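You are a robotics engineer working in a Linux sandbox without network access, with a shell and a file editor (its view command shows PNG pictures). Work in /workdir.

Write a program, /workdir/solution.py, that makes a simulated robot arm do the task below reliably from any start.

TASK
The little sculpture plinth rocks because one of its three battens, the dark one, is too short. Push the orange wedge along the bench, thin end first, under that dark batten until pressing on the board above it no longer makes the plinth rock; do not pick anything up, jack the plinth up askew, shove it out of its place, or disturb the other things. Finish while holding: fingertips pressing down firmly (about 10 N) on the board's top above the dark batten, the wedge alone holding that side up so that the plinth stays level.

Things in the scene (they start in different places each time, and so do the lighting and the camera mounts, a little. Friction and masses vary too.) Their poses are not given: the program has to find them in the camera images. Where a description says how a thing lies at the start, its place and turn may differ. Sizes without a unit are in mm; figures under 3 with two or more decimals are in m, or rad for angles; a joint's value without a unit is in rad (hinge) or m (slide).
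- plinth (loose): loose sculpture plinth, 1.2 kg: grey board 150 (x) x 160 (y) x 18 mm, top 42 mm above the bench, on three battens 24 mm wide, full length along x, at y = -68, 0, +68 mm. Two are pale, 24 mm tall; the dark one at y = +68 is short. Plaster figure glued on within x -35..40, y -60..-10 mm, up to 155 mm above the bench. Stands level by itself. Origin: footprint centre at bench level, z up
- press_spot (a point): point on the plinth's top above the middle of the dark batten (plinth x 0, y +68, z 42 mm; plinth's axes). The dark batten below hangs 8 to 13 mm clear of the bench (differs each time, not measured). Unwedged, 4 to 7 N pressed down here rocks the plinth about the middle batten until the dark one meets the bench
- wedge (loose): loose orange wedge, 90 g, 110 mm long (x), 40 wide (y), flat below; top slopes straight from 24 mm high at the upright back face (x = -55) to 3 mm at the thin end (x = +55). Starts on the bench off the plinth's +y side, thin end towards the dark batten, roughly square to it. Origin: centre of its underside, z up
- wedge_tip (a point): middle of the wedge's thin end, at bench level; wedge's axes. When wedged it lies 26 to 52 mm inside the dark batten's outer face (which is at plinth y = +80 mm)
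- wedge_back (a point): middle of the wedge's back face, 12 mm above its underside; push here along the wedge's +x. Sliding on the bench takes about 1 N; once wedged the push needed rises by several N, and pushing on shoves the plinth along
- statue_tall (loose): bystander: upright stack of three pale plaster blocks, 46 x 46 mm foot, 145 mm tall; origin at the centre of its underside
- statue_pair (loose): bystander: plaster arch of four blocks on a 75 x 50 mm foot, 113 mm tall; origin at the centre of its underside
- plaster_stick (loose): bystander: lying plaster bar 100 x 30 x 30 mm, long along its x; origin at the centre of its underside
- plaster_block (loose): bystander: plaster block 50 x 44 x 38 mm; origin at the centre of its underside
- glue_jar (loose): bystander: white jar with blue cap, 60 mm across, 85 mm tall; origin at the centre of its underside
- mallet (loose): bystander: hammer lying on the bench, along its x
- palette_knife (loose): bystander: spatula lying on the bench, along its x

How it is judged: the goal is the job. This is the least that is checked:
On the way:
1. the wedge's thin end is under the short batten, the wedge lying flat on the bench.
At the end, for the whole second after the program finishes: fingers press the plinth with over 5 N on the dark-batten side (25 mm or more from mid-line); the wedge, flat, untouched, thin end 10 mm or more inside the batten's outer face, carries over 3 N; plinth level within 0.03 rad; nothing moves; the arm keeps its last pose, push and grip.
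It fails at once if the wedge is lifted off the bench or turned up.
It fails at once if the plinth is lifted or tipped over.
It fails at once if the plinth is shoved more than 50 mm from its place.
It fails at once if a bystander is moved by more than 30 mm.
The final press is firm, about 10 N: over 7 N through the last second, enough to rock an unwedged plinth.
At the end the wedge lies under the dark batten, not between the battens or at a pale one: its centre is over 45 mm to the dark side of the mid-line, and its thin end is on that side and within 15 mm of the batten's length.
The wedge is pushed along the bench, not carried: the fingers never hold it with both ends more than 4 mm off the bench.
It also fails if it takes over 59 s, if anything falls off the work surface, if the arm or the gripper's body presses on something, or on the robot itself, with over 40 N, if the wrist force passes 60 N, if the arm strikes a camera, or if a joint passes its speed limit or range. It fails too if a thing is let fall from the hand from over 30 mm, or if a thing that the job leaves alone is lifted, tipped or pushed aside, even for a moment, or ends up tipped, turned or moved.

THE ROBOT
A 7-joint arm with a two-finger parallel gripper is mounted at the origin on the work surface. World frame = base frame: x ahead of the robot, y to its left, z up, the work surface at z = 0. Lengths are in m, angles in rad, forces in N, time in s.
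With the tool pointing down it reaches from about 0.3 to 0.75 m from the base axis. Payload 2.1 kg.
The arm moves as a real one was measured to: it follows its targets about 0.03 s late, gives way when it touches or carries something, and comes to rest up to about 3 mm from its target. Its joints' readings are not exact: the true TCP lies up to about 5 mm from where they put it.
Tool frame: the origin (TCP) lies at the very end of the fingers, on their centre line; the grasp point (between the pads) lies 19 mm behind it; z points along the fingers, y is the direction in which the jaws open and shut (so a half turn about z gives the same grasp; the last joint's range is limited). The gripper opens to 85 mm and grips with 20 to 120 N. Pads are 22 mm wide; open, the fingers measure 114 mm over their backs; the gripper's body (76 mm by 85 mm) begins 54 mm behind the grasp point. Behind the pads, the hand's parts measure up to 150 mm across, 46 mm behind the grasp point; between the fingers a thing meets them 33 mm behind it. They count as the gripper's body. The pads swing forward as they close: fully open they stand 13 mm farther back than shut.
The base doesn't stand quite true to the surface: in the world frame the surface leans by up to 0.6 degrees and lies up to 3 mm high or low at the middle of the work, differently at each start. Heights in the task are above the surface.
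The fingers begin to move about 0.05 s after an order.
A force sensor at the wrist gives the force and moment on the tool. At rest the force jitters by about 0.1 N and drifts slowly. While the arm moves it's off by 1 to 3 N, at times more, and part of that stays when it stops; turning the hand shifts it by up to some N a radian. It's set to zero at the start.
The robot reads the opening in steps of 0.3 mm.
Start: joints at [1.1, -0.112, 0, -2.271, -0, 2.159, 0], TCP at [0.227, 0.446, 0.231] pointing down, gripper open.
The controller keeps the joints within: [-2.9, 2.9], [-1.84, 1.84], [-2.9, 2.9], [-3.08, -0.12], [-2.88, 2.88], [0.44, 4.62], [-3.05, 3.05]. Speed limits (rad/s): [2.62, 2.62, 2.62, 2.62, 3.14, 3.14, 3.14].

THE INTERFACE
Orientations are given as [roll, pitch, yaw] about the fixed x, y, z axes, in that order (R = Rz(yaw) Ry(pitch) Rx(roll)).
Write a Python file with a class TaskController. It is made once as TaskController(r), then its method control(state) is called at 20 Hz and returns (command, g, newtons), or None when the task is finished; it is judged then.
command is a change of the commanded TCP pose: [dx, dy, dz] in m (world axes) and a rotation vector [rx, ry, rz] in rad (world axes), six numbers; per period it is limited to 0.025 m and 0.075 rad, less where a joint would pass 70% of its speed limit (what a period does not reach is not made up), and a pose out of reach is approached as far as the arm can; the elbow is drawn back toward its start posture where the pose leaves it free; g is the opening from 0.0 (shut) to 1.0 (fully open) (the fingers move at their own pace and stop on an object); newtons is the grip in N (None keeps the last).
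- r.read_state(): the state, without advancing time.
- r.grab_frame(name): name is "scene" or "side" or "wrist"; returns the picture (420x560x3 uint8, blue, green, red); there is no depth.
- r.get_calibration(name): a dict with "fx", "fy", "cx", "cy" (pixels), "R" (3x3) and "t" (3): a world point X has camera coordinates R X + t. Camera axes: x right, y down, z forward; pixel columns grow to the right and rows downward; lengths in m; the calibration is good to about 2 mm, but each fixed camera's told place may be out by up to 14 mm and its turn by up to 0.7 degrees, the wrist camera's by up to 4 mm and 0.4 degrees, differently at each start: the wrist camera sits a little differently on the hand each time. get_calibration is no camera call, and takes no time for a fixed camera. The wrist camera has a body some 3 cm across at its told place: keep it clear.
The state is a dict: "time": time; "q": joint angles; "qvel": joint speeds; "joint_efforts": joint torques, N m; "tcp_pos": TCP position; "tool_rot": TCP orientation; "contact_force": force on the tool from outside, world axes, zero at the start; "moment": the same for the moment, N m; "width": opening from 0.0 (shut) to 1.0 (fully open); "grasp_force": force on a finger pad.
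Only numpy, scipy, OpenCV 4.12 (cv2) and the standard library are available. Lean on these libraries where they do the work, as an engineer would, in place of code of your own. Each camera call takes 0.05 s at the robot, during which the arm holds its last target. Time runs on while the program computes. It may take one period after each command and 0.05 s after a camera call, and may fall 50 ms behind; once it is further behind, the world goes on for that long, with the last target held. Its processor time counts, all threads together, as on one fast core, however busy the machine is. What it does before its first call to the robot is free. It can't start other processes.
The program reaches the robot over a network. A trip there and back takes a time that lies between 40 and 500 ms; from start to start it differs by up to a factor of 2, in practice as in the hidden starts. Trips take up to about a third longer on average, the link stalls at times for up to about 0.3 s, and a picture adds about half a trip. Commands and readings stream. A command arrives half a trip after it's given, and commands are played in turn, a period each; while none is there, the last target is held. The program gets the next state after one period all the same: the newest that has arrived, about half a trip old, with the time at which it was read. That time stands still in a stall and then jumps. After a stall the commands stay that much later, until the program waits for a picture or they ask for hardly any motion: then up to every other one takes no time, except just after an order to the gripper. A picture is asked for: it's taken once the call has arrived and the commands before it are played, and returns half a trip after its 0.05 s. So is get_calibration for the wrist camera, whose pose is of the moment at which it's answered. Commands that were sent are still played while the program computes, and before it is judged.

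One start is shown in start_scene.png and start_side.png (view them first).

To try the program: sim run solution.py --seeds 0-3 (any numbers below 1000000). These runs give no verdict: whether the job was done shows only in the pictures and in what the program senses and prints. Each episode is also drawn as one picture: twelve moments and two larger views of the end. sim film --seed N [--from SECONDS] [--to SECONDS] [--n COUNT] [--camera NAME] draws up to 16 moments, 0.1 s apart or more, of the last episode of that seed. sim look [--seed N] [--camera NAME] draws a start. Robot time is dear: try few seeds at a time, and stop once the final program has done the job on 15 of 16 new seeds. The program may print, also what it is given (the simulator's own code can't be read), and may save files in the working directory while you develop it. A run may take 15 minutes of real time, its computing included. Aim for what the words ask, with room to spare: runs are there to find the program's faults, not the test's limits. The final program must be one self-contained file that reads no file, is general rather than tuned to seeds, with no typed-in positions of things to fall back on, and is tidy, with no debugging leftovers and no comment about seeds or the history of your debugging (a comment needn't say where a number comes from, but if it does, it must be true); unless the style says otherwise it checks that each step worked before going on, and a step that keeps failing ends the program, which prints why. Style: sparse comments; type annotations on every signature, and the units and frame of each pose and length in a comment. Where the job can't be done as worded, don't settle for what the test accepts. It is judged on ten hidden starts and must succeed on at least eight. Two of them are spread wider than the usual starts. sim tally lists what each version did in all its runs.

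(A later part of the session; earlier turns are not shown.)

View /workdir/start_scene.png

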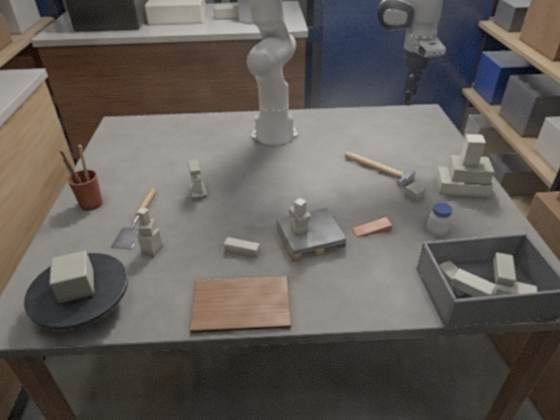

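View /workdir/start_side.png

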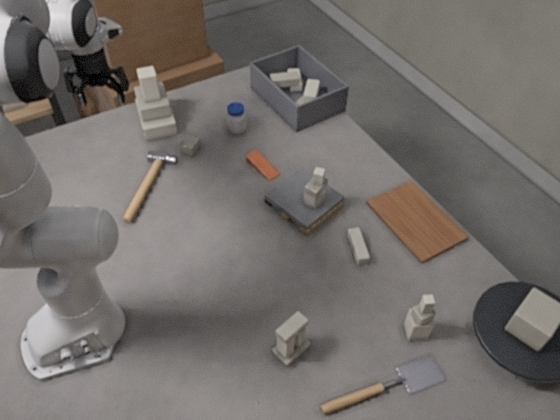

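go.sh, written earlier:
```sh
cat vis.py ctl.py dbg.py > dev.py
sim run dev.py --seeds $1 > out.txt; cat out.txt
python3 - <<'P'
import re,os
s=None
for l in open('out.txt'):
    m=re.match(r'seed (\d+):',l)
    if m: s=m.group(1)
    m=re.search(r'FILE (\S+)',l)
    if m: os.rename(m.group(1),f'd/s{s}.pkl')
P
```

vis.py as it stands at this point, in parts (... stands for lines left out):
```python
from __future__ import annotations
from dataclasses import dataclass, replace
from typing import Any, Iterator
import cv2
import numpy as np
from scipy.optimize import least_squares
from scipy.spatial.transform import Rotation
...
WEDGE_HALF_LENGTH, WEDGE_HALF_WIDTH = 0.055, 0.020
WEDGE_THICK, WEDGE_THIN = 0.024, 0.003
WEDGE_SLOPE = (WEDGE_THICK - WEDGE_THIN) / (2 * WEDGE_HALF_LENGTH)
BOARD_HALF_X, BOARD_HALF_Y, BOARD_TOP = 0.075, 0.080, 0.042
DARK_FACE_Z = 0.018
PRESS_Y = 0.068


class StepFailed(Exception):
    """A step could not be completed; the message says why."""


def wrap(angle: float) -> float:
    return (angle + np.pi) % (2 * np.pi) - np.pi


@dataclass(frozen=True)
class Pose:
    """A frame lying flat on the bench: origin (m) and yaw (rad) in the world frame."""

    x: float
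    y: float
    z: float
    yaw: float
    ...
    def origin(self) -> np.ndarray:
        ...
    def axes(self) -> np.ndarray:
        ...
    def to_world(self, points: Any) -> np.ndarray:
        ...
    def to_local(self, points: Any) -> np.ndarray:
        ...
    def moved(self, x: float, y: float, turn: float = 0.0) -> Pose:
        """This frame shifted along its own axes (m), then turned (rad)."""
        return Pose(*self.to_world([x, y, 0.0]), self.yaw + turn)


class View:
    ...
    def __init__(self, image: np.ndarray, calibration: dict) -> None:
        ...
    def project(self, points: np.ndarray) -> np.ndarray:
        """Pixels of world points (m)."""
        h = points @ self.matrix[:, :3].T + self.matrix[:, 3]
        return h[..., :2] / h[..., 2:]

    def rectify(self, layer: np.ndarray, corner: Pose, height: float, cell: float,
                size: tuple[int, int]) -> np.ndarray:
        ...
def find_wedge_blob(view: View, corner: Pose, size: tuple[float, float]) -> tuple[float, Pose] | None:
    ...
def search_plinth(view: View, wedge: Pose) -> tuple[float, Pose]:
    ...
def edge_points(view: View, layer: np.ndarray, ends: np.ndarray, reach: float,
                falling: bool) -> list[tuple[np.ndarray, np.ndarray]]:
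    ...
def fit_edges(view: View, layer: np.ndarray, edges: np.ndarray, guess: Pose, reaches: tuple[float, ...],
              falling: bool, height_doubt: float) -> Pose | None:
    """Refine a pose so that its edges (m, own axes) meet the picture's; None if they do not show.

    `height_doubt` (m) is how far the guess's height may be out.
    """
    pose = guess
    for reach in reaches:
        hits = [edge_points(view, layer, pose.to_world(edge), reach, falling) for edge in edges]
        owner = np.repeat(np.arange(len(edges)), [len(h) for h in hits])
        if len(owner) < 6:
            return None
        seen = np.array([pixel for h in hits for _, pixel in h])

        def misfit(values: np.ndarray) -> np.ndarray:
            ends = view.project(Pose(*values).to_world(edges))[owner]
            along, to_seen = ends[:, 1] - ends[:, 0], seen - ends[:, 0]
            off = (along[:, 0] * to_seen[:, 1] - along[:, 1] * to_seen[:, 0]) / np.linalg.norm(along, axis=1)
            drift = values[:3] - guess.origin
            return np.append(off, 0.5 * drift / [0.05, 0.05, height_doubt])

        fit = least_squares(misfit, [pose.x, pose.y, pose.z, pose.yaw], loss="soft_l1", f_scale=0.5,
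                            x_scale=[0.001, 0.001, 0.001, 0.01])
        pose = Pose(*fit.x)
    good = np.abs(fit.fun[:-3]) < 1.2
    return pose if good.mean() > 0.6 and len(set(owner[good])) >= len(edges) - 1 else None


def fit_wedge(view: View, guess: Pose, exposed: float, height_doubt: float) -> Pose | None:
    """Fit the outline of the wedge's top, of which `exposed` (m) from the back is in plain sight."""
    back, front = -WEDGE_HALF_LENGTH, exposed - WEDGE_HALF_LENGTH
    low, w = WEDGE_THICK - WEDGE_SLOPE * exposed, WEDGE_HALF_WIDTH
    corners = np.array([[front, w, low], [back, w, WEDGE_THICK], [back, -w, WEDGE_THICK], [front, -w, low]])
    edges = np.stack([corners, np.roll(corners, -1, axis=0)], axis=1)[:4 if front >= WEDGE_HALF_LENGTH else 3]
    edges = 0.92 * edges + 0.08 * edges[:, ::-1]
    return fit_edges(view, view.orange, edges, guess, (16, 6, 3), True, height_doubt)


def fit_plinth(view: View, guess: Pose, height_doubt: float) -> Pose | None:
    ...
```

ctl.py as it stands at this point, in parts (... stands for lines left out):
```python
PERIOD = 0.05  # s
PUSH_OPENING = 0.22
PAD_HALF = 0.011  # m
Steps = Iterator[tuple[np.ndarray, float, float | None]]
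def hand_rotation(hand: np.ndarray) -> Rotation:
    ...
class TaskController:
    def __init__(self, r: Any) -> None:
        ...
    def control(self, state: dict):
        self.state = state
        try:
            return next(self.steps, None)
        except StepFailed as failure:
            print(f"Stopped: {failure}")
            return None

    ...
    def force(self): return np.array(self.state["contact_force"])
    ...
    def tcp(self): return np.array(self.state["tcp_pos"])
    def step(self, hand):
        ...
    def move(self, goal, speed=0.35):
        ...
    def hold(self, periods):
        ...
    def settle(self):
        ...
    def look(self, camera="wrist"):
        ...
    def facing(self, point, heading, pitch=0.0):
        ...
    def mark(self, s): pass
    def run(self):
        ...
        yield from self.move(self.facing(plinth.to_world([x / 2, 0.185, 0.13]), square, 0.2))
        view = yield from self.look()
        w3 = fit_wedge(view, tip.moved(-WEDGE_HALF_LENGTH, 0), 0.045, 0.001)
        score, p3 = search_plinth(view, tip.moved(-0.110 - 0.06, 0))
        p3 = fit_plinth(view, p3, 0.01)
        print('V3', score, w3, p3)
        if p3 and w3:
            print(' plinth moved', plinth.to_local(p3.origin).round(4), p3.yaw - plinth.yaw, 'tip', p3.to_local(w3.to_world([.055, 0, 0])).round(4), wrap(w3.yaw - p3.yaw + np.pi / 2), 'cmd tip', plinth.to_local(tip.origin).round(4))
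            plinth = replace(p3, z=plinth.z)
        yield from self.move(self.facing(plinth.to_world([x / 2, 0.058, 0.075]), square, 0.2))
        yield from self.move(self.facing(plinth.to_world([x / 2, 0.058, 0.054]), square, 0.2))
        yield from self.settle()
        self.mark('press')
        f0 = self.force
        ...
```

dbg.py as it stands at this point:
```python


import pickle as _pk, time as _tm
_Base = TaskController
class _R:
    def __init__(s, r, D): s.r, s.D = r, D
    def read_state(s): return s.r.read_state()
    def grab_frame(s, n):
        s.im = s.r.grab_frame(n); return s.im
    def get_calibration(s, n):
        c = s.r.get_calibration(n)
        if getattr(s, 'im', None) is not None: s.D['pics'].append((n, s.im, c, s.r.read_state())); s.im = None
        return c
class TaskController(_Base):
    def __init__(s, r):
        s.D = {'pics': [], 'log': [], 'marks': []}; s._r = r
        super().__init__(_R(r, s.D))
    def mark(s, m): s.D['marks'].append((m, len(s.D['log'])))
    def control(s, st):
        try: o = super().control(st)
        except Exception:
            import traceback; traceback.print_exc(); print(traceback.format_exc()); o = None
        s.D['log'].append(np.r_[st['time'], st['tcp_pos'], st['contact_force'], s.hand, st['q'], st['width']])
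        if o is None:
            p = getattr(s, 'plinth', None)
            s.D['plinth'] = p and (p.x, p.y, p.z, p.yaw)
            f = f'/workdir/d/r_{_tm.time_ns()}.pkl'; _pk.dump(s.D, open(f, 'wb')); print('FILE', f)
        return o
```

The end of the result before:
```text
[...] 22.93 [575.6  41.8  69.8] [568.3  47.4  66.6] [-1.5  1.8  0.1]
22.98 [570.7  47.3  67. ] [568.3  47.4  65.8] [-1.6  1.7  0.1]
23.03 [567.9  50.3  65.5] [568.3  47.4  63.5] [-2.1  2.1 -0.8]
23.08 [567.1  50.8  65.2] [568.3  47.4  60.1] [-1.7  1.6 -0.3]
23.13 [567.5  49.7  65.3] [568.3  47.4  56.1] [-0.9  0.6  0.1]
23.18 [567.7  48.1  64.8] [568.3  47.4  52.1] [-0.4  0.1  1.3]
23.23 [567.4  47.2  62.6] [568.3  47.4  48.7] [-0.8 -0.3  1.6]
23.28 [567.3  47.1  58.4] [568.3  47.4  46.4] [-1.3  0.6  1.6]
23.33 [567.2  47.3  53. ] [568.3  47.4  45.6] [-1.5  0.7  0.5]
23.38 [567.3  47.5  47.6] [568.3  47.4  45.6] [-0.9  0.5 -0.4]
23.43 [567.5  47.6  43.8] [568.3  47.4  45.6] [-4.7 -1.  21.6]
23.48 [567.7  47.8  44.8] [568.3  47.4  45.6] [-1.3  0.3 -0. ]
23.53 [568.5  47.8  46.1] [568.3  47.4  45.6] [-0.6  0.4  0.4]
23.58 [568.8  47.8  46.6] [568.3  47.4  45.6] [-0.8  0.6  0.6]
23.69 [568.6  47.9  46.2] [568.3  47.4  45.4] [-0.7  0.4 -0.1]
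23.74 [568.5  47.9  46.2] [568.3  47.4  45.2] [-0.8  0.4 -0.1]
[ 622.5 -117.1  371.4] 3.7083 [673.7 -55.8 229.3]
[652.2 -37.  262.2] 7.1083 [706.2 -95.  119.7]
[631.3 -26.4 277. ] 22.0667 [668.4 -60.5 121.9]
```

```bash
cd /workdir; cat > t4.py <<'E'
from vis import *
import pickle,glob,time
def pale(im):
    f=cv2.GaussianBlur(im,(0,0),0.7); b,g,r=cv2.split(f.astype(np.float32))
    small=cv2.resize(f[...,1],None,fx=.25,fy=.25,interpolation=cv2.INTER_AREA)
    bg=cv2.resize(cv2.medianBlur(small,31),im.shape[1::-1]).astype(np.float32)
    return ((g>1.2*bg)&(r-g<0.1*g))|(b-r>40), g<55
T=[]
for f in sorted(glob.glob('d0/*')):
    D=pickle.load(open(f,'rb'))
    vs=[View(*D[n][:2]) for n in('scene','side','v1')]
    cs=[find_wedge_blob(v,Pose(0.15,-0.55,0,0),(0.7,1.1))[1] for v in vs[:2]]
    v=vs[2]
    s,w=find_wedge_blob(v,cs[0].moved(-.12,-.1),(.24,.2))
    (sc,p0),w=max([(search_plinth(v,x),x) for x in (w,w.moved(0,0,np.pi))],key=lambda a:a[0][0])
    G=np.mgrid[-.2:.25:.005,-.15:.15:.005,.075:.151:.005].transpose(1,2,3,0)
    P=w.to_world(G); ok=np.ones(G.shape[:3],bool); ims=[]
    for vv,n,c in zip(vs,('scene','side','v1'),cs+[w]):
        m,dark=pale(D[n][0]); 
        if n=='v1': m=m|dark
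        m=cv2.dilate(m.astype(np.uint8),np.ones((5,5)))
        uv=vv.project(P+c.origin-w.origin).astype(np.float32).reshape(G.shape[0],-1,2)
        ok&=cv2.remap(m,uv,None,cv2.INTER_NEAREST,borderValue=1).reshape(ok.shape)>0
        im=D[n][0].copy(); im[m>0,0]=255
        ims.append(cv2.getRectSubPix(im,(180,180),tuple(vv.project(c.origin))) if n!='v1' else cv2.resize(im,(240,180)))
    H=(ok*G[...,2]).max(2).T[::-1]
    h=cv2.cvtColor(cv2.resize((H*1700).astype(np.uint8),None,fx=3,fy=3,interpolation=0),cv2.COLOR_GRAY2BGR)
    cv2.rectangle(h,(int((200-55)*.6),78),(int(255*.6),102),(0,128,255)); cv2.putText(h,f[-9:],(0,12),0,.4,(0,255,0))
    T.append(np.hstack(ims+[h]))
cv2.imwrite('m0.png',np.vstack([np.hstack(T[2*j:2*j+2]) for j in range(8)]))
E
python3 t4.py
```

View /workdir/m0.png

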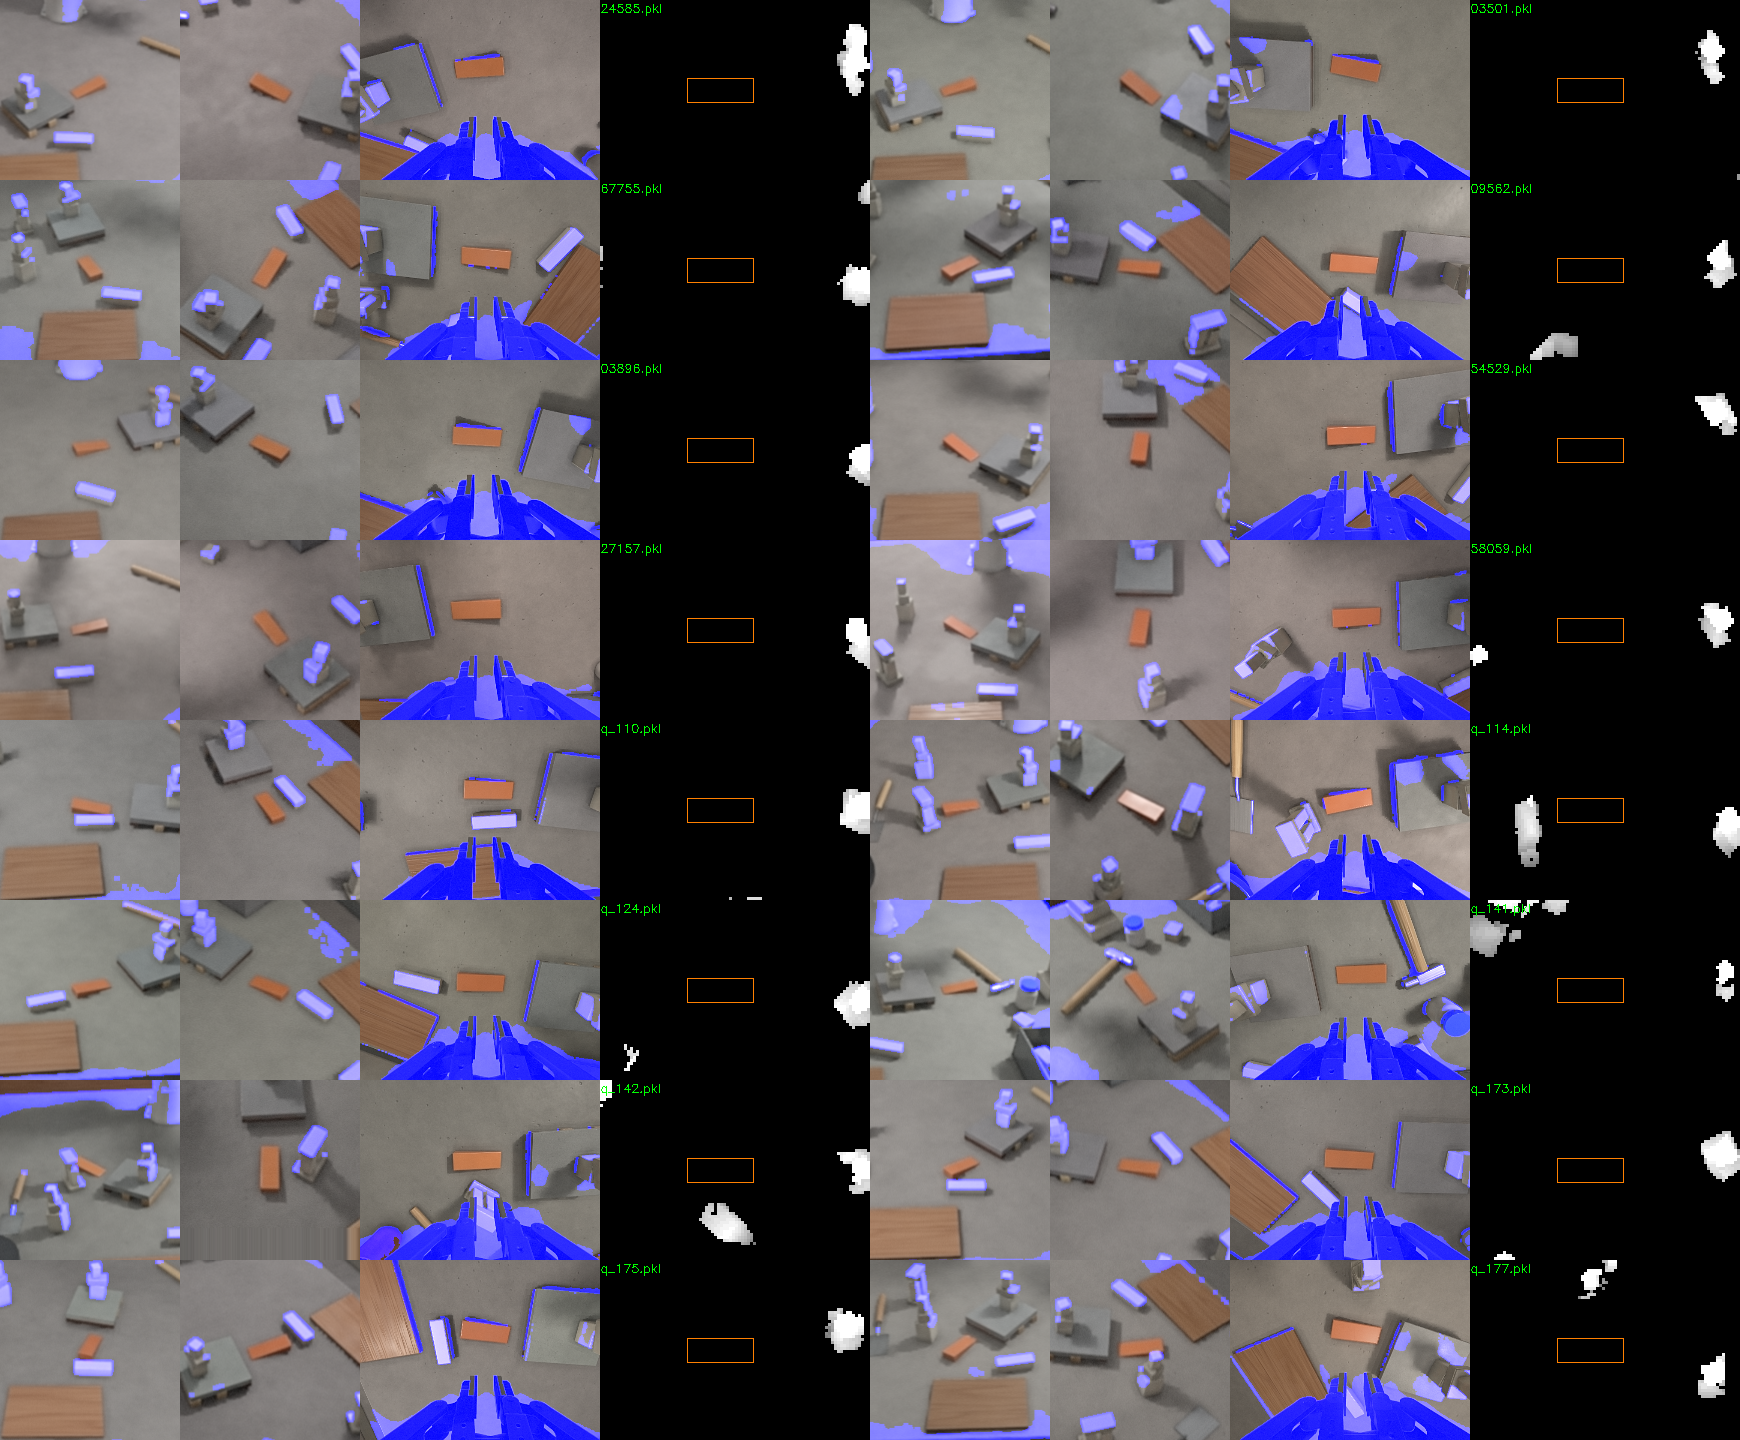

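```bash
cd /workdir; cat > solution.py <<'E'
"""Push the orange wedge under the plinth's short batten, then press on the board above it.

Lengths are in m, angles in rad, forces in N and times in s; frames are the world's unless named.
A `hand` is [x, y, z, yaw, pitch, roll]: the TCP's place and its turn from pointing straight down.
The wrist camera is on the tool's -x side, and a positive pitch leans the hand towards its +x.
"""
from __future__ import annotations

from dataclasses import dataclass, replace
from itertools import product
from operator import itemgetter
from typing import Any, Callable, Generator

import cv2
import numpy as np
from scipy.optimize import least_squares
from scipy.spatial.transform import Rotation

# The wedge and the plinth: m, each in its own axes.
WEDGE_LENGTH, WEDGE_HALF_WIDTH, WEDGE_THICK, WEDGE_THIN = 0.110, 0.020, 0.024, 0.003
BOARD_HALF_X, BOARD_HALF_Y, BOARD_TOP = 0.075, 0.080, 0.042
DARK_FACE_Z, PRESS_Y = 0.018, 0.068

# Depths of the wedge's thin end inside the dark batten's outer face: m.
FREE_DEPTH, LEAST_DEPTH, MOST_DEPTH = 0.013, 0.018, 0.070

# The hand: m, tool frame.
PUSH_POINT = np.array([-0.011, 0.0, -0.011])  # on the pads' sides; meets the top of the wedge's back
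PRESS_POINT = np.array([0.011, 0.0, 0.0])  # the fingertips' lowest edge when the hand leans back
HAND_BOXES = np.array([  # centre and half size of the links, the knuckles, the body and the camera
    [[0, 0, -0.050], [0.020, 0.048, 0.015]],
    [[0, 0, -0.083], [0.020, 0.068, 0.023]],
    [[0, 0, -0.160], [0.040, 0.045, 0.087]],
    [[-0.079, 0, -0.142], [0.020, 0.022, 0.018]]])

PERIOD = 0.05  # s
PUSH_OPENING, GRIP = 0.22, 40.0  # share of the full opening; N
YAW_RANGE = 2.98  # rad, either side of the hand's bearing from the base
TRAVEL_Z = 0.23  # m, above everything on the bench
TURN_RADIUS = 0.30  # m, of the thin end's track while the wedge is squared up
CREEP = 0.005  # m/s
PRESS_LEAN = 0.2  # rad, keeps the camera away from the figure
BITE_FORCE, SEATED_FORCE, PRESS_FORCE = 1.5, 2.8, 10.3  # N
ARM_STIFFNESS = 2300.0  # N/m, downwards
ROCK_SINK = 0.0012  # m, the board giving way by more than this is rocking

Command = tuple[np.ndarray, float, float]
Steps = Generator[Command, None, Any]


class StepFailed(Exception):
    """A step could not be completed; the message says why."""


def wrap(angle: float) -> float:
    return (angle + np.pi) % (2 * np.pi) - np.pi


@dataclass(frozen=True)
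class Pose:
    """A frame lying flat on the bench: origin (m) and yaw (rad) in the world frame."""

    x: float
    y: float
    z: float
    yaw: float

    @property
    def origin(self) -> np.ndarray:
        return np.array([self.x, self.y, self.z])

    @property
    def axes(self) -> np.ndarray:
        c, s = np.cos(self.yaw), np.sin(self.yaw)
        return np.array([[c, -s, 0.0], [s, c, 0.0], [0.0, 0.0, 1.0]])

    def to_world(self, points: Any) -> np.ndarray:
        return np.asarray(points) @ self.axes.T + self.origin

    def to_local(self, points: Any) -> np.ndarray:
        return (np.asarray(points) - self.origin) @ self.axes

    def moved(self, x: float, y: float, turn: float = 0.0) -> Pose:
        """This frame shifted along its own axes (m), then turned (rad)."""
        return Pose(*self.to_world([x, y, 0.0]), self.yaw + turn)


def depth_under(plinth: Pose, wedge: Pose) -> float:
    """How far (m) the wedge's thin end lies inside the dark batten's outer face."""
    return BOARD_HALF_Y - plinth.to_local(wedge.to_world([WEDGE_LENGTH / 2, 0, 0]))[1]


class View:
    """One calibrated picture, its camera moved by `shift` (m, world)."""

    def __init__(self, image: np.ndarray, calibration: dict, shift: np.ndarray) -> None:
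        c = calibration
        intrinsics = np.array([[c["fx"], 0, c["cx"]], [0, c["fy"], c["cy"]], [0, 0, 1]])
        self.matrix = intrinsics @ np.column_stack([c["R"], c["t"] - np.asarray(c["R"]) @ shift])
        self.colour = cv2.GaussianBlur(image.astype(np.float32), (0, 0), 0.7)
        blue, green, red = cv2.split(self.colour)
        self.orange = red - green - 0.5 * (green - blue)
        self.log_colour = np.log(self.colour + 10.0)

    def project(self, points: np.ndarray) -> np.ndarray:
        """Pixels of world points (m)."""
        scaled = points @ self.matrix[:, :3].T + self.matrix[:, 3]
        return scaled[..., :2] / scaled[..., 2:]

    def rectify(self, layer: np.ndarray, corner: Pose, height: float, cell: float,
                size: tuple[int, int]) -> np.ndarray:
        """A layer mapped on the plane `height` (m) above `corner`, in cells (m) along its x and y."""
        plane = np.column_stack([corner.axes[:, :2] * cell, corner.to_world([0, 0, height])])
        return cv2.warpPerspective(layer, self.matrix @ np.vstack([plane, [0, 0, 1]]), size,
                                   flags=cv2.INTER_LINEAR | cv2.WARP_INVERSE_MAP,
                                   borderMode=cv2.BORDER_REPLICATE)

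    def may_be_ornament(self, points: np.ndarray) -> np.ndarray:
        """Which world points (m) show as plaster or the jar's cap, or are hidden by the fingers or out of sight."""
        blue, green, red = cv2.split(self.colour)
        small = cv2.resize(green.astype(np.uint8), None, fx=0.25, fy=0.25, interpolation=cv2.INTER_AREA)
        bench = cv2.resize(cv2.medianBlur(small, 31), green.shape[::-1])
        mask = ((green > 1.2 * bench) & (red < 1.1 * green)) | (blue > red + 40) | (green < 55)
        mask = cv2.dilate(mask.astype(np.uint8), np.ones((5, 5)))
        return cv2.remap(mask, self.project(points).astype(np.float32), None, cv2.INTER_NEAREST, borderValue=1) > 0


def find_wedge_blob(view: View, centre: Pose, length: float, width: float) -> Pose | None:
    """The most orange wedge-sized patch in a rectangle (m) of bench about `centre`, either end first."""
    cell = 0.002  # m
    corner = centre.moved(-length / 2, -width / 2)
    orange = view.rectify(view.orange, corner, WEDGE_THICK / 2, cell, (int(length / cell), int(width / cell)))
    found = []
    for level in (9, 12, 17, 23, 30):
        count, labels, stats, _ = cv2.connectedComponentsWithStats((orange > level).astype(np.uint8))
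        for label in range(1, count):
            if not 0.002 < stats[label, cv2.CC_STAT_AREA] * cell**2 < 0.010:
                continue
            rows, cols = np.nonzero(labels == label)
            points = np.column_stack([cols, rows]) * cell
            spread, axes = np.linalg.eigh(np.cov(points.T))
            short, long = np.sqrt(12 * spread)
            if 0.085 < long < 0.150 and 0.028 < short < 0.070:
                pose = corner.moved(*points.mean(axis=0), np.arctan2(axes[1, 1], axes[0, 1]))
                found.append((orange[rows, cols].mean(), pose))
    return max(found, key=itemgetter(0))[1] if found else None


def search_plinth(view: View, start: Pose, most_turn: float) -> tuple[float, Pose]:
    """Score and pose of the best match for the plinth's dark side, up to 0.12 m ahead of `start`."""
    cell, cols, rows, first = 0.001, 300, 200, 80  # cell in m
    half = round(BOARD_HALF_X / cell)
    green = view.log_colour[..., 1].copy()
    matches = []
    for turn in np.arange(-most_turn, most_turn + 0.01, 0.03):
        # The map's columns and rows count along the plinth's x and y.
        corner = start.moved(0, 0, np.pi / 2 + turn).moved(-cols / 2 * cell, -rows * cell)
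        top = view.rectify(view.log_colour, corner, BOARD_TOP, cell, (cols, rows))
        face = view.rectify(green, corner, DARK_FACE_Z, cell, (cols, rows))
        ridge = np.minimum(np.roll(face, 4, axis=0), np.roll(face, -4, axis=0)) - face
        batten = cv2.blur(np.clip(ridge, -0.1, 0.2), (2 * half, 1))
        front = cv2.blur(np.clip(cv2.Sobel(top, -1, 0, 1) / 4, -0.12, 0.12), (2 * half, 1))
        side = cv2.blur(np.clip(cv2.Sobel(top, -1, 1, 0) / 4, -0.12, 0.12), (1, 60), anchor=(0, 59))
        side = np.sqrt(cv2.dilate(np.linalg.norm(side, axis=2), np.ones((1, 3))))
        not_grey = cv2.blur((top[..., 2] - top[..., 0] > 0.2).astype(np.float32), (2 * half, 40), anchor=(half, 39))
        score = (3 * np.sqrt(np.maximum(batten, 0)) + np.sqrt(np.linalg.norm(front, axis=2)) - 2 * not_grey
                 + np.roll(side, half, axis=1) + np.roll(side, -half, axis=1))[first:-5, half:-half]
        row, col = np.unravel_index(score.argmax(), score.shape)
        matches.append((score[row, col], corner.moved((col + half) * cell, (row + first) * cell - BOARD_HALF_Y)))
    return max(matches, key=itemgetter(0))


def edge_pixels(view: View, layer: np.ndarray, ends: np.ndarray, reach: float, falling: bool) -> list[np.ndarray]:
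    """Pixels where an edge shows, within `reach` pixels of the line between two world points (m).

    With `falling`, the layer must drop from the edge's left to its right as seen from above.
    """
    offsets = np.arange(-reach, reach + 0.01, 0.25)
    along = np.diff(view.project(ends), axis=0)[0]
    normal = np.array([-along[1], along[0]]) / np.linalg.norm(along)
    pieces = max(3, round(np.linalg.norm(along) / 18))
    found = []
    for piece in range(pieces):
        shares = (piece + np.linspace(0, 1, 15)) / pieces
        centres = view.project(ends[0] + shares[:, None] * (ends[1] - ends[0]))
        grid = (centres[:, None] + offsets[:, None] * normal).astype(np.float32)
        if grid.min() < 1 or np.any(grid.max(axis=(0, 1)) > np.array(layer.shape[1::-1]) - 2):
            continue
        profile = cv2.remap(layer, grid, None, cv2.INTER_CUBIC).mean(axis=0).reshape(len(offsets), -1)
        slope = np.gradient(profile, offsets, axis=0)
        strength = -slope[:, 0] if falling else np.linalg.norm(slope, axis=1)
        peak = strength.argmax()
        if 0 < peak < len(offsets) - 1 and strength[peak] > (1.5 if falling else 0.012):
            found.append(centres.mean(axis=0) + offsets[peak] * normal)
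    return found


def fit_edges(view: View, layer: np.ndarray, edges: np.ndarray, guess: Pose, reaches: tuple[float, ...],
              falling: bool, fit_height: bool) -> Pose | None:
    """Refine a pose so that its edges (m, own axes) meet the picture's; None if they do not show."""

    def shifted(change: np.ndarray) -> Pose:  # mm along the world's x, y, z; 0.01 rad
        return Pose(*guess.origin + 0.001 * change[:3] * [1, 1, fit_height], guess.yaw + 0.01 * change[3])

    def misfit(change: np.ndarray, owner: np.ndarray, seen: np.ndarray) -> np.ndarray:  # pixels
        ends = view.project(shifted(change).to_world(edges))[owner]
        along, to_seen = ends[:, 1] - ends[:, 0], seen - ends[:, 0]
        across = (along[:, 0] * to_seen[:, 1] - along[:, 1] * to_seen[:, 0]) / np.linalg.norm(along, axis=1)
        return np.append(across, change[:3] * [0.01, 0.01, 0.05])

    change = np.zeros(4)
    for reach in reaches:
        hits = [edge_pixels(view, layer, ends, reach, falling) for ends in shifted(change).to_world(edges)]
        owner = np.repeat(np.arange(len(edges)), [len(pixels) for pixels in hits])
        if len(owner) < 6:
            return None
        seen = np.array([pixel for pixels in hits for pixel in pixels])
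        fit = least_squares(misfit, change, loss="soft_l1", f_scale=0.5, args=(owner, seen))
        change = fit.x
    good = np.abs(fit.fun[:-3]) < 1.5
    return shifted(change) if good.mean() > 0.6 and len(set(owner[good])) >= 3 else None


def fit_wedge(view: View, guess: Pose, exposed: float, fit_height: bool) -> Pose | None:
    """Fit the outline of the wedge's top, of which `exposed` (m) from the back is in plain sight."""
    back, front, w = -WEDGE_LENGTH / 2, exposed - WEDGE_LENGTH / 2, WEDGE_HALF_WIDTH  # m, wedge's axes
    low = np.interp(exposed, [0, WEDGE_LENGTH], [WEDGE_THICK, WEDGE_THIN])
    corners = np.array([[front, w, low], [back, w, WEDGE_THICK], [back, -w, WEDGE_THICK], [front, -w, low]])
    edges = np.stack([corners, np.roll(corners, -1, axis=0)], axis=1)[:4 if exposed >= WEDGE_LENGTH else 3]
    trimmed = 0.92 * edges + 0.08 * edges[:, ::-1]
    return fit_edges(view, view.orange, trimmed, guess, (20, 6, 3), True, fit_height)


def find_plinth(view: View, starts: list[Pose], most_turn: float) -> Pose | None:
    """The plinth, if its dark side faces one of `starts` to within `most_turn` (rad)."""
    score, rough = max((search_plinth(view, start, most_turn) for start in starts), key=itemgetter(0))
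    if score < 1.8:
        return None
    x, y, z = BOARD_HALF_X, BOARD_HALF_Y, BOARD_TOP
    edges = np.array([[[x, 0.01, z], [x, y - 0.003, z]], [[x - 0.003, y, z], [0.003 - x, y, z]],
                      [[-x, y - 0.003, z], [-x, 0.01, z]]])  # m, plinth's axes
    return fit_edges(view, view.log_colour, edges, rough, (3, 2), False, True) or rough


def find_tall_things(sightings: list[tuple[View, Pose | None]], wedge: Pose) -> np.ndarray:
    """World points (m) that fill the tall ornaments near the wedge.

    Each view comes with where it saw the wedge, which cancels most of its calibration error.
    """
    grid = wedge.to_world(np.mgrid[-0.16:0.12:0.005, -0.13:0.13:0.005, 0.05:0.151:0.005].reshape(3, -1, 21).transpose(1, 2, 0))
    solid = grid[..., 2] > wedge.z + 0.072
    for view, seen in sightings:
        error = seen.origin - wedge.origin if seen else np.zeros(3)
        solid &= view.may_be_ornament(grid + (error if np.linalg.norm(error) < 0.05 else 0))
    under_solid = np.logical_or.accumulate(solid[:, ::-1], axis=1)[:, ::-1]
    return grid[under_solid]


def hand_rotation(hand: np.ndarray) -> Rotation:
    return Rotation.from_euler("xyz", [np.pi + hand[5], hand[4], hand[3]])


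def hand_at(point: np.ndarray, tool_point: np.ndarray, heading: float, pitch: float = 0.0,
            roll: float = 0.0) -> np.ndarray:
    """The hand with `tool_point` (m, tool) at `point` (m, world) and its camera side towards `heading`."""
    bearing = np.arctan2(point[1], point[0])
    yaw = bearing + np.clip(wrap(heading + np.pi - bearing), -YAW_RANGE, YAW_RANGE)
    hand = np.array([*point, yaw, pitch, roll])
    hand[:3] -= hand_rotation(hand).apply(tool_point)
    return hand


def clearance(hand: np.ndarray, points: np.ndarray) -> float:
    """Least distance (m) from the hand's wide parts to world points (m)."""
    local = hand_rotation(hand).inv().apply(points - hand[:3])
    outside = np.maximum(np.abs(local[:, None] - HAND_BOXES[:, 0]) - HAND_BOXES[:, 1], 0)
    return np.linalg.norm(outside, axis=2).min(initial=np.inf)


@dataclass(frozen=True)
class Push:
    """A push that squares the wedge to the batten along an arc, then goes straight on.

    `travel` is the distance (m) the thin end has gone; `pitch` and `roll` (rad) lean the hand.
    """

    wedge: Pose
    plinth: Pose
    pitch: float = 0.0
    roll: float = 0.0

    def travel_to(self, depth: float) -> float:
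        return depth - depth_under(self.plinth, self.wedge)

    def wedge_at(self, travel: float) -> Pose:
        skew = wrap(self.plinth.yaw - np.pi / 2 - self.wedge.yaw)
        arc = np.clip(travel, 0, abs(skew) * TURN_RADIUS)
        turn = np.copysign(arc / TURN_RADIUS, skew)
        tip = self.wedge.moved(WEDGE_LENGTH / 2, 0, turn / 2).moved(arc, 0, turn / 2)
        return tip.moved(travel - arc - WEDGE_LENGTH / 2, 0)

    def hand(self, travel: float, gap: float = 0.0, lift: float = 0.0) -> np.ndarray:
        """The pushing hand, `gap` (m) behind the wedge and `lift` (m) up; it stands up as it nears the figure."""
        wedge = self.wedge_at(travel)
        pitch = self.pitch * np.interp(depth_under(self.plinth, wedge), [-0.04, FREE_DEPTH], [1, 0])
        edge = wedge.to_world([-WEDGE_LENGTH / 2 - gap, 0, WEDGE_THICK + lift])
        return hand_at(edge, PUSH_POINT, wedge.yaw, pitch, self.roll)


def plan_push(wedge: Pose, plinth: Pose, tall_things: np.ndarray) -> Push:
    """The push with the least lean that keeps the hand clear of tall things (m, world)."""
    enough = 0.012  # m
    options = []
    for pitch, roll in product((0.0, -0.2, -0.4), (0.0, 0.15, -0.15, 0.3, -0.3)):
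        push = Push(wedge, plinth, pitch, roll)
        room = min(clearance(push.hand(travel), tall_things)
                   for travel in np.linspace(-0.006, push.travel_to(0.055), 8))
        options.append((min(room, enough) - 0.002 * np.hypot(pitch, 2 * roll), push))
    return max(options, key=itemgetter(0))[1]


class TaskController:
    def __init__(self, r: Any) -> None:
        self.robot = r
        self.state = r.read_state()
        roll, pitch, yaw = self.state["tool_rot"]
        self.hand = np.array([*self.state["tcp_pos"], yaw, pitch, wrap(roll - np.pi)])  # as commanded
        self.opening = PUSH_OPENING
        self.forces = [np.array(self.state["contact_force"])]
        self.steps = self.job()

    def control(self, state: dict) -> Command | None:
        self.state = state
        self.forces.append(np.array(state["contact_force"]))
        try:
            return next(self.steps, None)
        except StepFailed as failure:
            print(f"Stopped: {failure}")
            return None

    @property
    def force(self) -> np.ndarray:
        """Force on the tool (N, world), smoothed over three readings."""
        return np.mean(self.forces[-3:], axis=0)

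    def step(self, hand: np.ndarray) -> Steps:
        turn = (hand_rotation(hand) * hand_rotation(self.hand).inv()).as_rotvec()
        command = np.concatenate([hand[:3] - self.hand[:3], turn])
        self.hand = hand
        yield command, self.opening, GRIP

    def hold(self, seconds: float) -> Steps:
        for _ in range(round(seconds / PERIOD)):
            yield from self.step(self.hand)

    def settle(self) -> Steps:
        """Wait until every command is played and the readings are of the resting arm."""
        yield from self.hold(0.15)
        self.robot.get_calibration("wrist")  # answered only after the commands before it
        yield from self.hold(0.2)

    def follow(self, path: Callable[[float], np.ndarray], seconds: float, force_limit: float) -> Steps:
        """Run through path(0..1) with least jerk; False if the force changed by over `force_limit` first."""
        rest = self.force
        for t in np.linspace(0, 1, round(seconds / PERIOD) + 1)[1:]:
            if np.linalg.norm(self.force - rest) > force_limit:
                return False
            yield from self.step(path(t**3 * (10 - 15 * t + 6 * t**2)))
        return True

    def move(self, goal: np.ndarray, seconds: float = 0.8, force_limit: float = np.inf) -> Steps:
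        """Go straight to a hand pose, in `seconds` or as much longer as keeps the arm from ringing."""
        start, change = self.hand, goal - self.hand

        def line(share: float) -> np.ndarray:
            return start + share * change

        seconds = max(seconds, 3.6 * np.sqrt(np.linalg.norm(change[:3])), 1.5 * np.linalg.norm(change[3:]))
        return (yield from self.follow(line, seconds, force_limit))

    def look(self) -> Steps:
        """A wrist view, shifted by the arm's resting error so that what it shows can be commanded as it is."""
        yield from self.hold(0.25)
        image, calibration = self.robot.grab_frame("wrist"), self.robot.get_calibration("wrist")
        return View(image, calibration, self.hand[:3] - self.robot.read_state()["tcp_pos"])

    def job(self) -> Steps:
        wedge, plinth, tall_things = yield from self.survey()
        wedge, plinth = yield from self.look_closely(wedge, plinth)
        for _ in range(2):
            yield from self.push_home(plan_push(wedge, plinth, tall_things))
            wedge, plinth = yield from self.inspect(plinth)
            if depth_under(plinth, wedge) > LEAST_DEPTH and (yield from self.press(wedge, plinth)):
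                print(f"Done: the wedge is {1000 * depth_under(plinth, wedge):.0f} mm in and the plinth stands firm.")
                return
        raise StepFailed("the plinth is still not wedged after two pushes")

    def survey(self) -> Steps:
        """Find the wedge with the fixed cameras, then wedge, plinth and tall things from above it."""
        sightings = []
        for camera in ("side", "scene"):
            view = View(self.robot.grab_frame(camera), self.robot.get_calibration(camera), np.zeros(3))
            sightings.append((view, find_wedge_blob(view, Pose(0.5, 0, 0, 0), 0.66, 1.0)))  # the bench in reach
        guesses = [seen for _, seen in sightings if seen]
        for offset, guess in product((0.02, -0.01), guesses):  # m, along the tool's x
            # The picture's long side lies along the wedge, so the plinth shows at whichever end it is.
            bearing = np.arctan2(guess.y, guess.x)
            spot = replace(guess, yaw=bearing + wrap(2 * (guess.yaw - bearing) + np.pi) / 2).moved(offset, 0)
            yield from self.move(np.array([spot.x, spot.y, TRAVEL_Z, spot.yaw, 0, 0]))
            view = yield from self.look()
            blob = find_wedge_blob(view, guess, 0.26, 0.20)
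            if blob is None:
                continue
            ends = [blob.moved(WEDGE_LENGTH / 2, 0), blob.moved(-WEDGE_LENGTH / 2, 0, np.pi)]
            plinth = find_plinth(view, ends, 0.45)
            if plinth is None:
                continue
            if blob.to_local(plinth.origin)[0] < 0:
                blob = blob.moved(0, 0, np.pi)
            wedge = fit_wedge(view, replace(blob, z=plinth.z), WEDGE_LENGTH, False)
            if wedge:
                return wedge, plinth, find_tall_things([*sightings, (view, wedge)], wedge)
        raise StepFailed("the cameras do not show the wedge next to the plinth's dark batten")

    def look_closely(self, wedge: Pose, plinth: Pose) -> Steps:
        """Measure the wedge with the hand turned as for the push, and correct both poses alike."""
        for height in (0.21, 0.12, 0.14):  # m, above the bench
            yield from self.move(hand_at(wedge.to_world([-0.055, 0, height]), np.zeros(3), wedge.yaw))
            if height > 0.2:
                continue
            view = yield from self.look()
            seen = fit_wedge(view, wedge, WEDGE_LENGTH, True)
            if seen and np.linalg.norm(seen.origin - wedge.origin) < 0.025:
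                return seen, Pose(*seen.to_world(wedge.to_local(plinth.origin)), plinth.yaw + seen.yaw - wedge.yaw)
        raise StepFailed("the wedge does not show clearly from close by")

    def get_behind(self, push: Push) -> Steps:
        """Lower the fingers just behind the wedge; returns the gap (m) left to it."""
        yield from self.move(push.hand(0, 0.004, 0.085))
        for gap in (0.004, 0.008, 0.001):
            yield from self.move(push.hand(0, gap, 0.028))
            yield from self.hold(0.4)
            rest = self.force
            lowered = yield from self.move(push.hand(0, gap), 2.0, 4.0)
            yield from self.settle()
            if lowered and self.force[2] - rest[2] < 2.5:
                return gap
            yield from self.move(push.hand(0, gap, 0.028))
        raise StepFailed("there is no room for the fingers behind the wedge")

    def push_home(self, push: Push) -> Steps:
        """Slide the wedge under the batten, creep on until it bites, and let go of it."""
        self.opening = PUSH_OPENING
        start = -(yield from self.get_behind(push))
        travel = max(start, push.travel_to(FREE_DEPTH))

        def slide(share: float) -> np.ndarray:
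            return push.hand(start + share * (travel - start))

        if travel > start:
            if not (yield from self.follow(slide, 0.5 + (travel - start) / 0.025, 6.0)):
                raise StepFailed("something blocks the wedge on its way to the batten")
            yield from self.settle()
        sliding, outward = self.force, push.plinth.axes[:, 1]
        held = 0.0  # N, the push beyond free sliding at the last stop
        while True:
            least = travel + 0.0008
            while travel < least or (self.force - sliding) @ outward < BITE_FORCE:
                travel += CREEP * PERIOD
                if travel > push.travel_to(MOST_DEPTH):
                    raise StepFailed("the wedge went all the way in without biting")
                yield from self.step(push.hand(travel))
            yield from self.settle()
            before, held = held, (self.force - sliding) @ outward
            # A push that has stopped rising would only shove the plinth along.
            if held > SEATED_FORCE or (before > BITE_FORCE and abs(held - before) < 0.4):
                break
        self.pushed = push.wedge_at(travel - 0.003)
        yield from self.move(push.hand(travel, 0.012))
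        yield from self.move(push.hand(travel, 0.012, 0.10))

    def inspect(self, plinth: Pose) -> Steps:
        """Measure where the wedge and the plinth have ended up."""
        self.opening = 0.0
        heading = plinth.yaw - np.pi / 2
        for y, height in ((0.175, 0.13), (0.195, 0.17)):  # m, plinth's axes
            yield from self.move(hand_at(plinth.to_world([0, y, height]), np.zeros(3), heading, PRESS_LEAN))
            view = yield from self.look()
            seen = find_plinth(view, [plinth.moved(0, BOARD_HALF_Y + 0.05, -np.pi / 2)], 0.15)
            wedge = seen and fit_wedge(view, replace(self.pushed, z=seen.z), 0.045, False)
            if wedge:
                if np.linalg.norm(seen.to_local(plinth.origin)[:2]) > 0.03:
                    raise StepFailed("the plinth has been shoved out of its place")
                if abs(seen.to_local(wedge.to_world([WEDGE_LENGTH / 2, 0, 0]))[0]) > BOARD_HALF_X:
                    raise StepFailed("the wedge has missed the dark batten")
                return replace(wedge, z=plinth.z), replace(seen, z=plinth.z)
        raise StepFailed("the wedge and the plinth do not show after the push")

    def press(self, wedge: Pose, plinth: Pose) -> Steps:
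        """Press above the batten and keep pressing; if the plinth rocks, lift off and return False."""
        wedge_x = plinth.to_local(wedge.origin)[0]
        x = np.clip(0, wedge_x - 0.012, wedge_x + 0.012)  # m, plinth's axes: mid-batten, but over the wedge

        def above(height: float) -> np.ndarray:  # m, over the board's top
            spot = plinth.to_world([x, PRESS_Y, BOARD_TOP + height])
            return hand_at(spot, PRESS_POINT, plinth.yaw - np.pi / 2, PRESS_LEAN)

        height = 0.013
        yield from self.move(above(0.035))
        yield from self.move(above(height))
        yield from self.settle()
        rest = self.force[2]
        while self.force[2] - rest < 1.5:
            height -= CREEP * PERIOD
            if height < -0.022:
                raise StepFailed("the fingers did not meet the board")
            yield from self.step(above(height))
        touch_z = self.state["tcp_pos"][2]
        steady = 0
        for _ in range(9):
            yield from self.settle()
            if touch_z - self.state["tcp_pos"][2] > ROCK_SINK:
                yield from self.move(above(0.06))
                yield from self.move(hand_at(wedge.to_world([-0.055, 0, 0.12]), np.zeros(3), wedge.yaw))
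                return False
            missing = PRESS_FORCE - (self.force[2] - rest)
            steady = steady + 1 if abs(missing) < 1.0 else 0
            if steady == 2:
                return True
            if not steady:
                height -= missing / ARM_STIFFNESS
            yield from self.move(above(height), 0.6)
        raise StepFailed("the pressing force does not settle")
E
cat > dbg.py <<'E'


import pickle as _pk, time as _tm
_Base = TaskController
class _R:
    def __init__(s, r, D): s.r, s.D = r, D
    def read_state(s): return s.r.read_state()
    def grab_frame(s, n):
        s.im = s.r.grab_frame(n); return s.im
    def get_calibration(s, n):
        c = s.r.get_calibration(n)
        if getattr(s, 'im', None) is not None: s.D['pics'].append((n, s.im, c, s.r.read_state())); s.im = None
        return c
_sp = search_plinth
def search_plinth(*a):
    o = _sp(*a); _sc.append(round(float(o[0]), 2)); return o
_sc = []
def _mm(v): return (np.asarray(v) * 1e3).round(1).tolist()
def _rel(w, p): return 'tip %s skew %.1f' % (_mm(p.to_local(w.to_world([.055, 0, 0]))[:2] - [0, .08]), np.degrees(wrap(w.yaw - p.yaw + np.pi / 2)))
class TaskController(_Base):
    def __init__(s, r):
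        s.D = {'pics': [], 'log': [], 'marks': []}; s._r = r
        super().__init__(_R(r, s.D))
    def mark(s, m): s.D['marks'].append((m, len(s.D['log'])))
    def look_closely(s, w, p):
        w2, p2 = yield from super().look_closely(w, p); s.plinth = p2; s.z1 = p.z
        print('start', _rel(w, p), 'V2-V1', _mm(w2.origin - w.origin), 'z2', _mm(w2.z), 't', s.state['time']); return w2, p2
    def get_behind(s, push):
        g = yield from super().get_behind(push); s.mark('push'); print('lean', push.pitch, push.roll, 'gap', g, 't', s.state['time']); return g
    def inspect(s, p, *a):
        s.mark('retreat')
        w, p3 = yield from super().inspect(p, *a)
        print('end', _rel(w, p3), 'plinth moved', _mm(p.to_local(p3.origin)[:2]), 'turn %.1f' % np.degrees(p3.yaw - p.yaw), 'scores', _sc, 't', s.state['time']); return w, p3
    def press(s, w, p):
        n = len(s.D['log']); s.mark('press')
        o = yield from super().press(w, p)
        L = np.array(s.D['log'][n:]); k = np.nonzero(L[:, 6] - np.median(L[45:60, 6]) < 1.0)[0][-1]
        print('press', o, 'F', (s.force - np.median(L[45:60, 4:7], 0)).round(1), 'bench err vs V2 %.1f V1 %.1f' % ((L[k, 3] - .0442 - p.z) * 1e3, (L[k, 3] - .0442 - s.z1) * 1e3), 'sink %.2f' % ((L[k, 3] - L[-1, 3]) * 1e3), 'q7max %.2f' % np.abs(np.array(s.D['log'])[:, 19]).max())
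        return o
    def control(s, st):
        try: o = super().control(st)
        except Exception:
            import traceback; print(traceback.format_exc()); o = None
        s.D['log'].append(np.r_[st['time'], st['tcp_pos'], st['contact_force'], s.hand, st['q'], st['width']])
        if o is None:
            p = getattr(s, 'plinth', None)
            s.D['plinth'] = p and (p.x, p.y, p.z, p.yaw)
            f = f'/workdir/d/r_{_tm.time_ns()}.pkl'; _pk.dump(s.D, open(f, 'wb')); print('FILE', f)
        return o
E
sed -i 's/cat vis.py ctl.py dbg.py/cat solution.py dbg.py $2/; s/; cat out.txt/; grep -v -e FILE -e printed: out.txt | sed "s,(forces.*limit),,"/' go.sh
cat > t5.py <<'E'
from solution import *
import pickle,glob,time
for f in sorted(glob.glob('d0/*')):
    D=pickle.load(open(f,'rb')); t=time.process_time()
    S=[]
    for n in('side','scene'):
        v=View(*D[n][:2],np.zeros(3)); S.append((v,find_wedge_blob(v,Pose(.5,0,0,0),.66,1.0)))
    v=View(*D['v1'][:2],np.zeros(3)); b=find_wedge_blob(v,S[0][1],.26,.2)
    p=find_plinth(v,[b.moved(.055,0),b.moved(-.055,0,np.pi)],.45)
    if b.to_local(p.origin)[0]<0: b=b.moved(0,0,np.pi)
    w=fit_wedge(v,replace(b,z=p.z),.11,False)
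    T=find_tall_things(S+[(v,w)],w); P=plan_push(w,p,T)
    room=lambda P:min(clearance(P.hand(x),T) for x in np.linspace(-.006,P.travel_to(.055),8))
    print(f,len(T),round(depth_under(p,w),3),P.pitch,P.roll,round(room(Push(w,p)),3),round(room(P),3),round(time.process_time()-t,2))
E
python3 t5.py
```

```text
d0/p1_1799223656488924585.pkl 0 -0.054 0.0 0.0 inf inf 0.38
d0/p1_1799223656781603501.pkl 0 -0.04 0.0 0.0 inf inf 0.37
d0/p1_1799223656961867755.pkl 229 -0.061 0.0 0.0 0.0 0.0 0.4
d0/p1_1799223657386909562.pkl 1979 -0.041 0.0 0.0 0.0 0.0 0.44
d0/p1_1799223664986403896.pkl 0 -0.059 0.0 0.0 inf inf 0.42
d0/p1_1799223665163354529.pkl 570 -0.037 0.0 0.0 0.034 0.034 0.4
d0/p1_1799223665798827157.pkl 0 -0.05 0.0 0.0 inf inf 0.37
d0/p1_1799223666383358059.pkl 0 -0.038 0.0 0.0 inf inf 0.37
d0/q_110.pkl 0 -0.06 0.0 0.0 inf inf 0.37
d0/q_114.pkl 2664 -0.05 -0.4 0.3 0.0 0.008 0.38
d0/q_124.pkl 480 -0.062 0.0 0.0 0.047 0.047 0.37
d0/q_141.pkl 954 -0.049 0.0 0.0 0.035 0.035 0.39
d0/q_142.pkl 2485 -0.061 0.0 0.3 0.0 0.003 0.39
d0/q_173.pkl 0 -0.048 0.0 0.0 inf inf 0.38
d0/q_175.pkl 124 -0.035 0.0 0.0 0.0 0.0 0.42
d0/q_177.pkl 881 -0.029 0.0 -0.3 0.0 0.017 0.4
```

```bash
cd /workdir; python3 - <<'E'
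s=open('solution.py').read()
s=s.replace('''    def may_be_ornament(self, points: np.ndarray) -> np.ndarray:
        """Which world points (m) show as plaster or the jar's cap, or are hidden by the fingers or out of sight."""''','''    def may_be_ornament(self, points: np.ndarray, has_fingers: bool) -> np.ndarray:
        """Which world points (m) show as plaster or the jar's cap, or cannot be seen."""''')
s=s.replace("| (green < 55)\n","| ((green < 55) & has_fingers)\n")
a=s.index('def find_tall_things'); b=s.index('def hand_rotation')
s=s[:a]+'''def find_tall_things(wrist: View, wedge: Pose, sightings: list[tuple[View, Pose | None]]) -> np.ndarray:
    """World points (m) that fill the tall ornaments near the wedge, carved out by all the views.

    Each fixed view comes with where it saw the wedge, which cancels most of its calibration error.
    """
    grid = np.mgrid[-0.16:0.12:0.005, -0.13:0.13:0.005, 0.05:0.151:0.005]  # m, wedge's axes
    columns = wedge.to_world(np.moveaxis(grid, 0, -1).reshape(-1, grid.shape[-1], 3))
    solid = (columns[..., 2] > wedge.z + 0.072) & wrist.may_be_ornament(columns, True)
    for view, seen in sightings:
        error = seen.origin - wedge.origin if seen else np.zeros(3)
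        solid &= view.may_be_ornament(columns + (error if np.linalg.norm(error) < 0.05 else 0), False)
    return columns[np.logical_or.accumulate(solid[:, ::-1], axis=1)[:, ::-1]]


'''+s[b:]
s=s.replace("find_tall_things([*sightings, (view, wedge)], wedge)","find_tall_things(view, wedge, sightings)")
open('solution.py','w').write(s)
E
sed -i 's/find_tall_things(S+\[(v,w)\],w)/find_tall_things(v,w,S)/' t5.py; python3 t5.py
```

```text
d0/p1_1799223656488924585.pkl 0 -0.054 0.0 0.0 inf inf 0.42
d0/p1_1799223656781603501.pkl 0 -0.04 0.0 0.0 inf inf 0.37
d0/p1_1799223656961867755.pkl 0 -0.061 0.0 0.0 inf inf 0.42
d0/p1_1799223657386909562.pkl 577 -0.041 0.0 0.0 0.034 0.034 0.43
d0/p1_1799223664986403896.pkl 0 -0.059 0.0 0.0 inf inf 0.44
d0/p1_1799223665163354529.pkl 0 -0.037 0.0 0.0 inf inf 0.42
d0/p1_1799223665798827157.pkl 0 -0.05 0.0 0.0 inf inf 0.39
d0/p1_1799223666383358059.pkl 0 -0.038 0.0 0.0 inf inf 0.37
d0/q_110.pkl 0 -0.06 0.0 0.0 inf inf 0.36
d0/q_114.pkl 2351 -0.05 -0.4 0.3 0.0 0.008 0.4
d0/q_124.pkl 297 -0.062 0.0 0.0 0.064 0.064 0.38
d0/q_141.pkl 569 -0.049 0.0 0.0 0.035 0.035 0.37
d0/q_142.pkl 2485 -0.061 0.0 0.3 0.0 0.003 0.39
d0/q_173.pkl 0 -0.048 0.0 0.0 inf inf 0.43
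d0/q_175.pkl 0 -0.035 0.0 0.0 inf inf 0.39
d0/q_177.pkl 852 -0.029 0.0 -0.3 0.0 0.017 0.37
```

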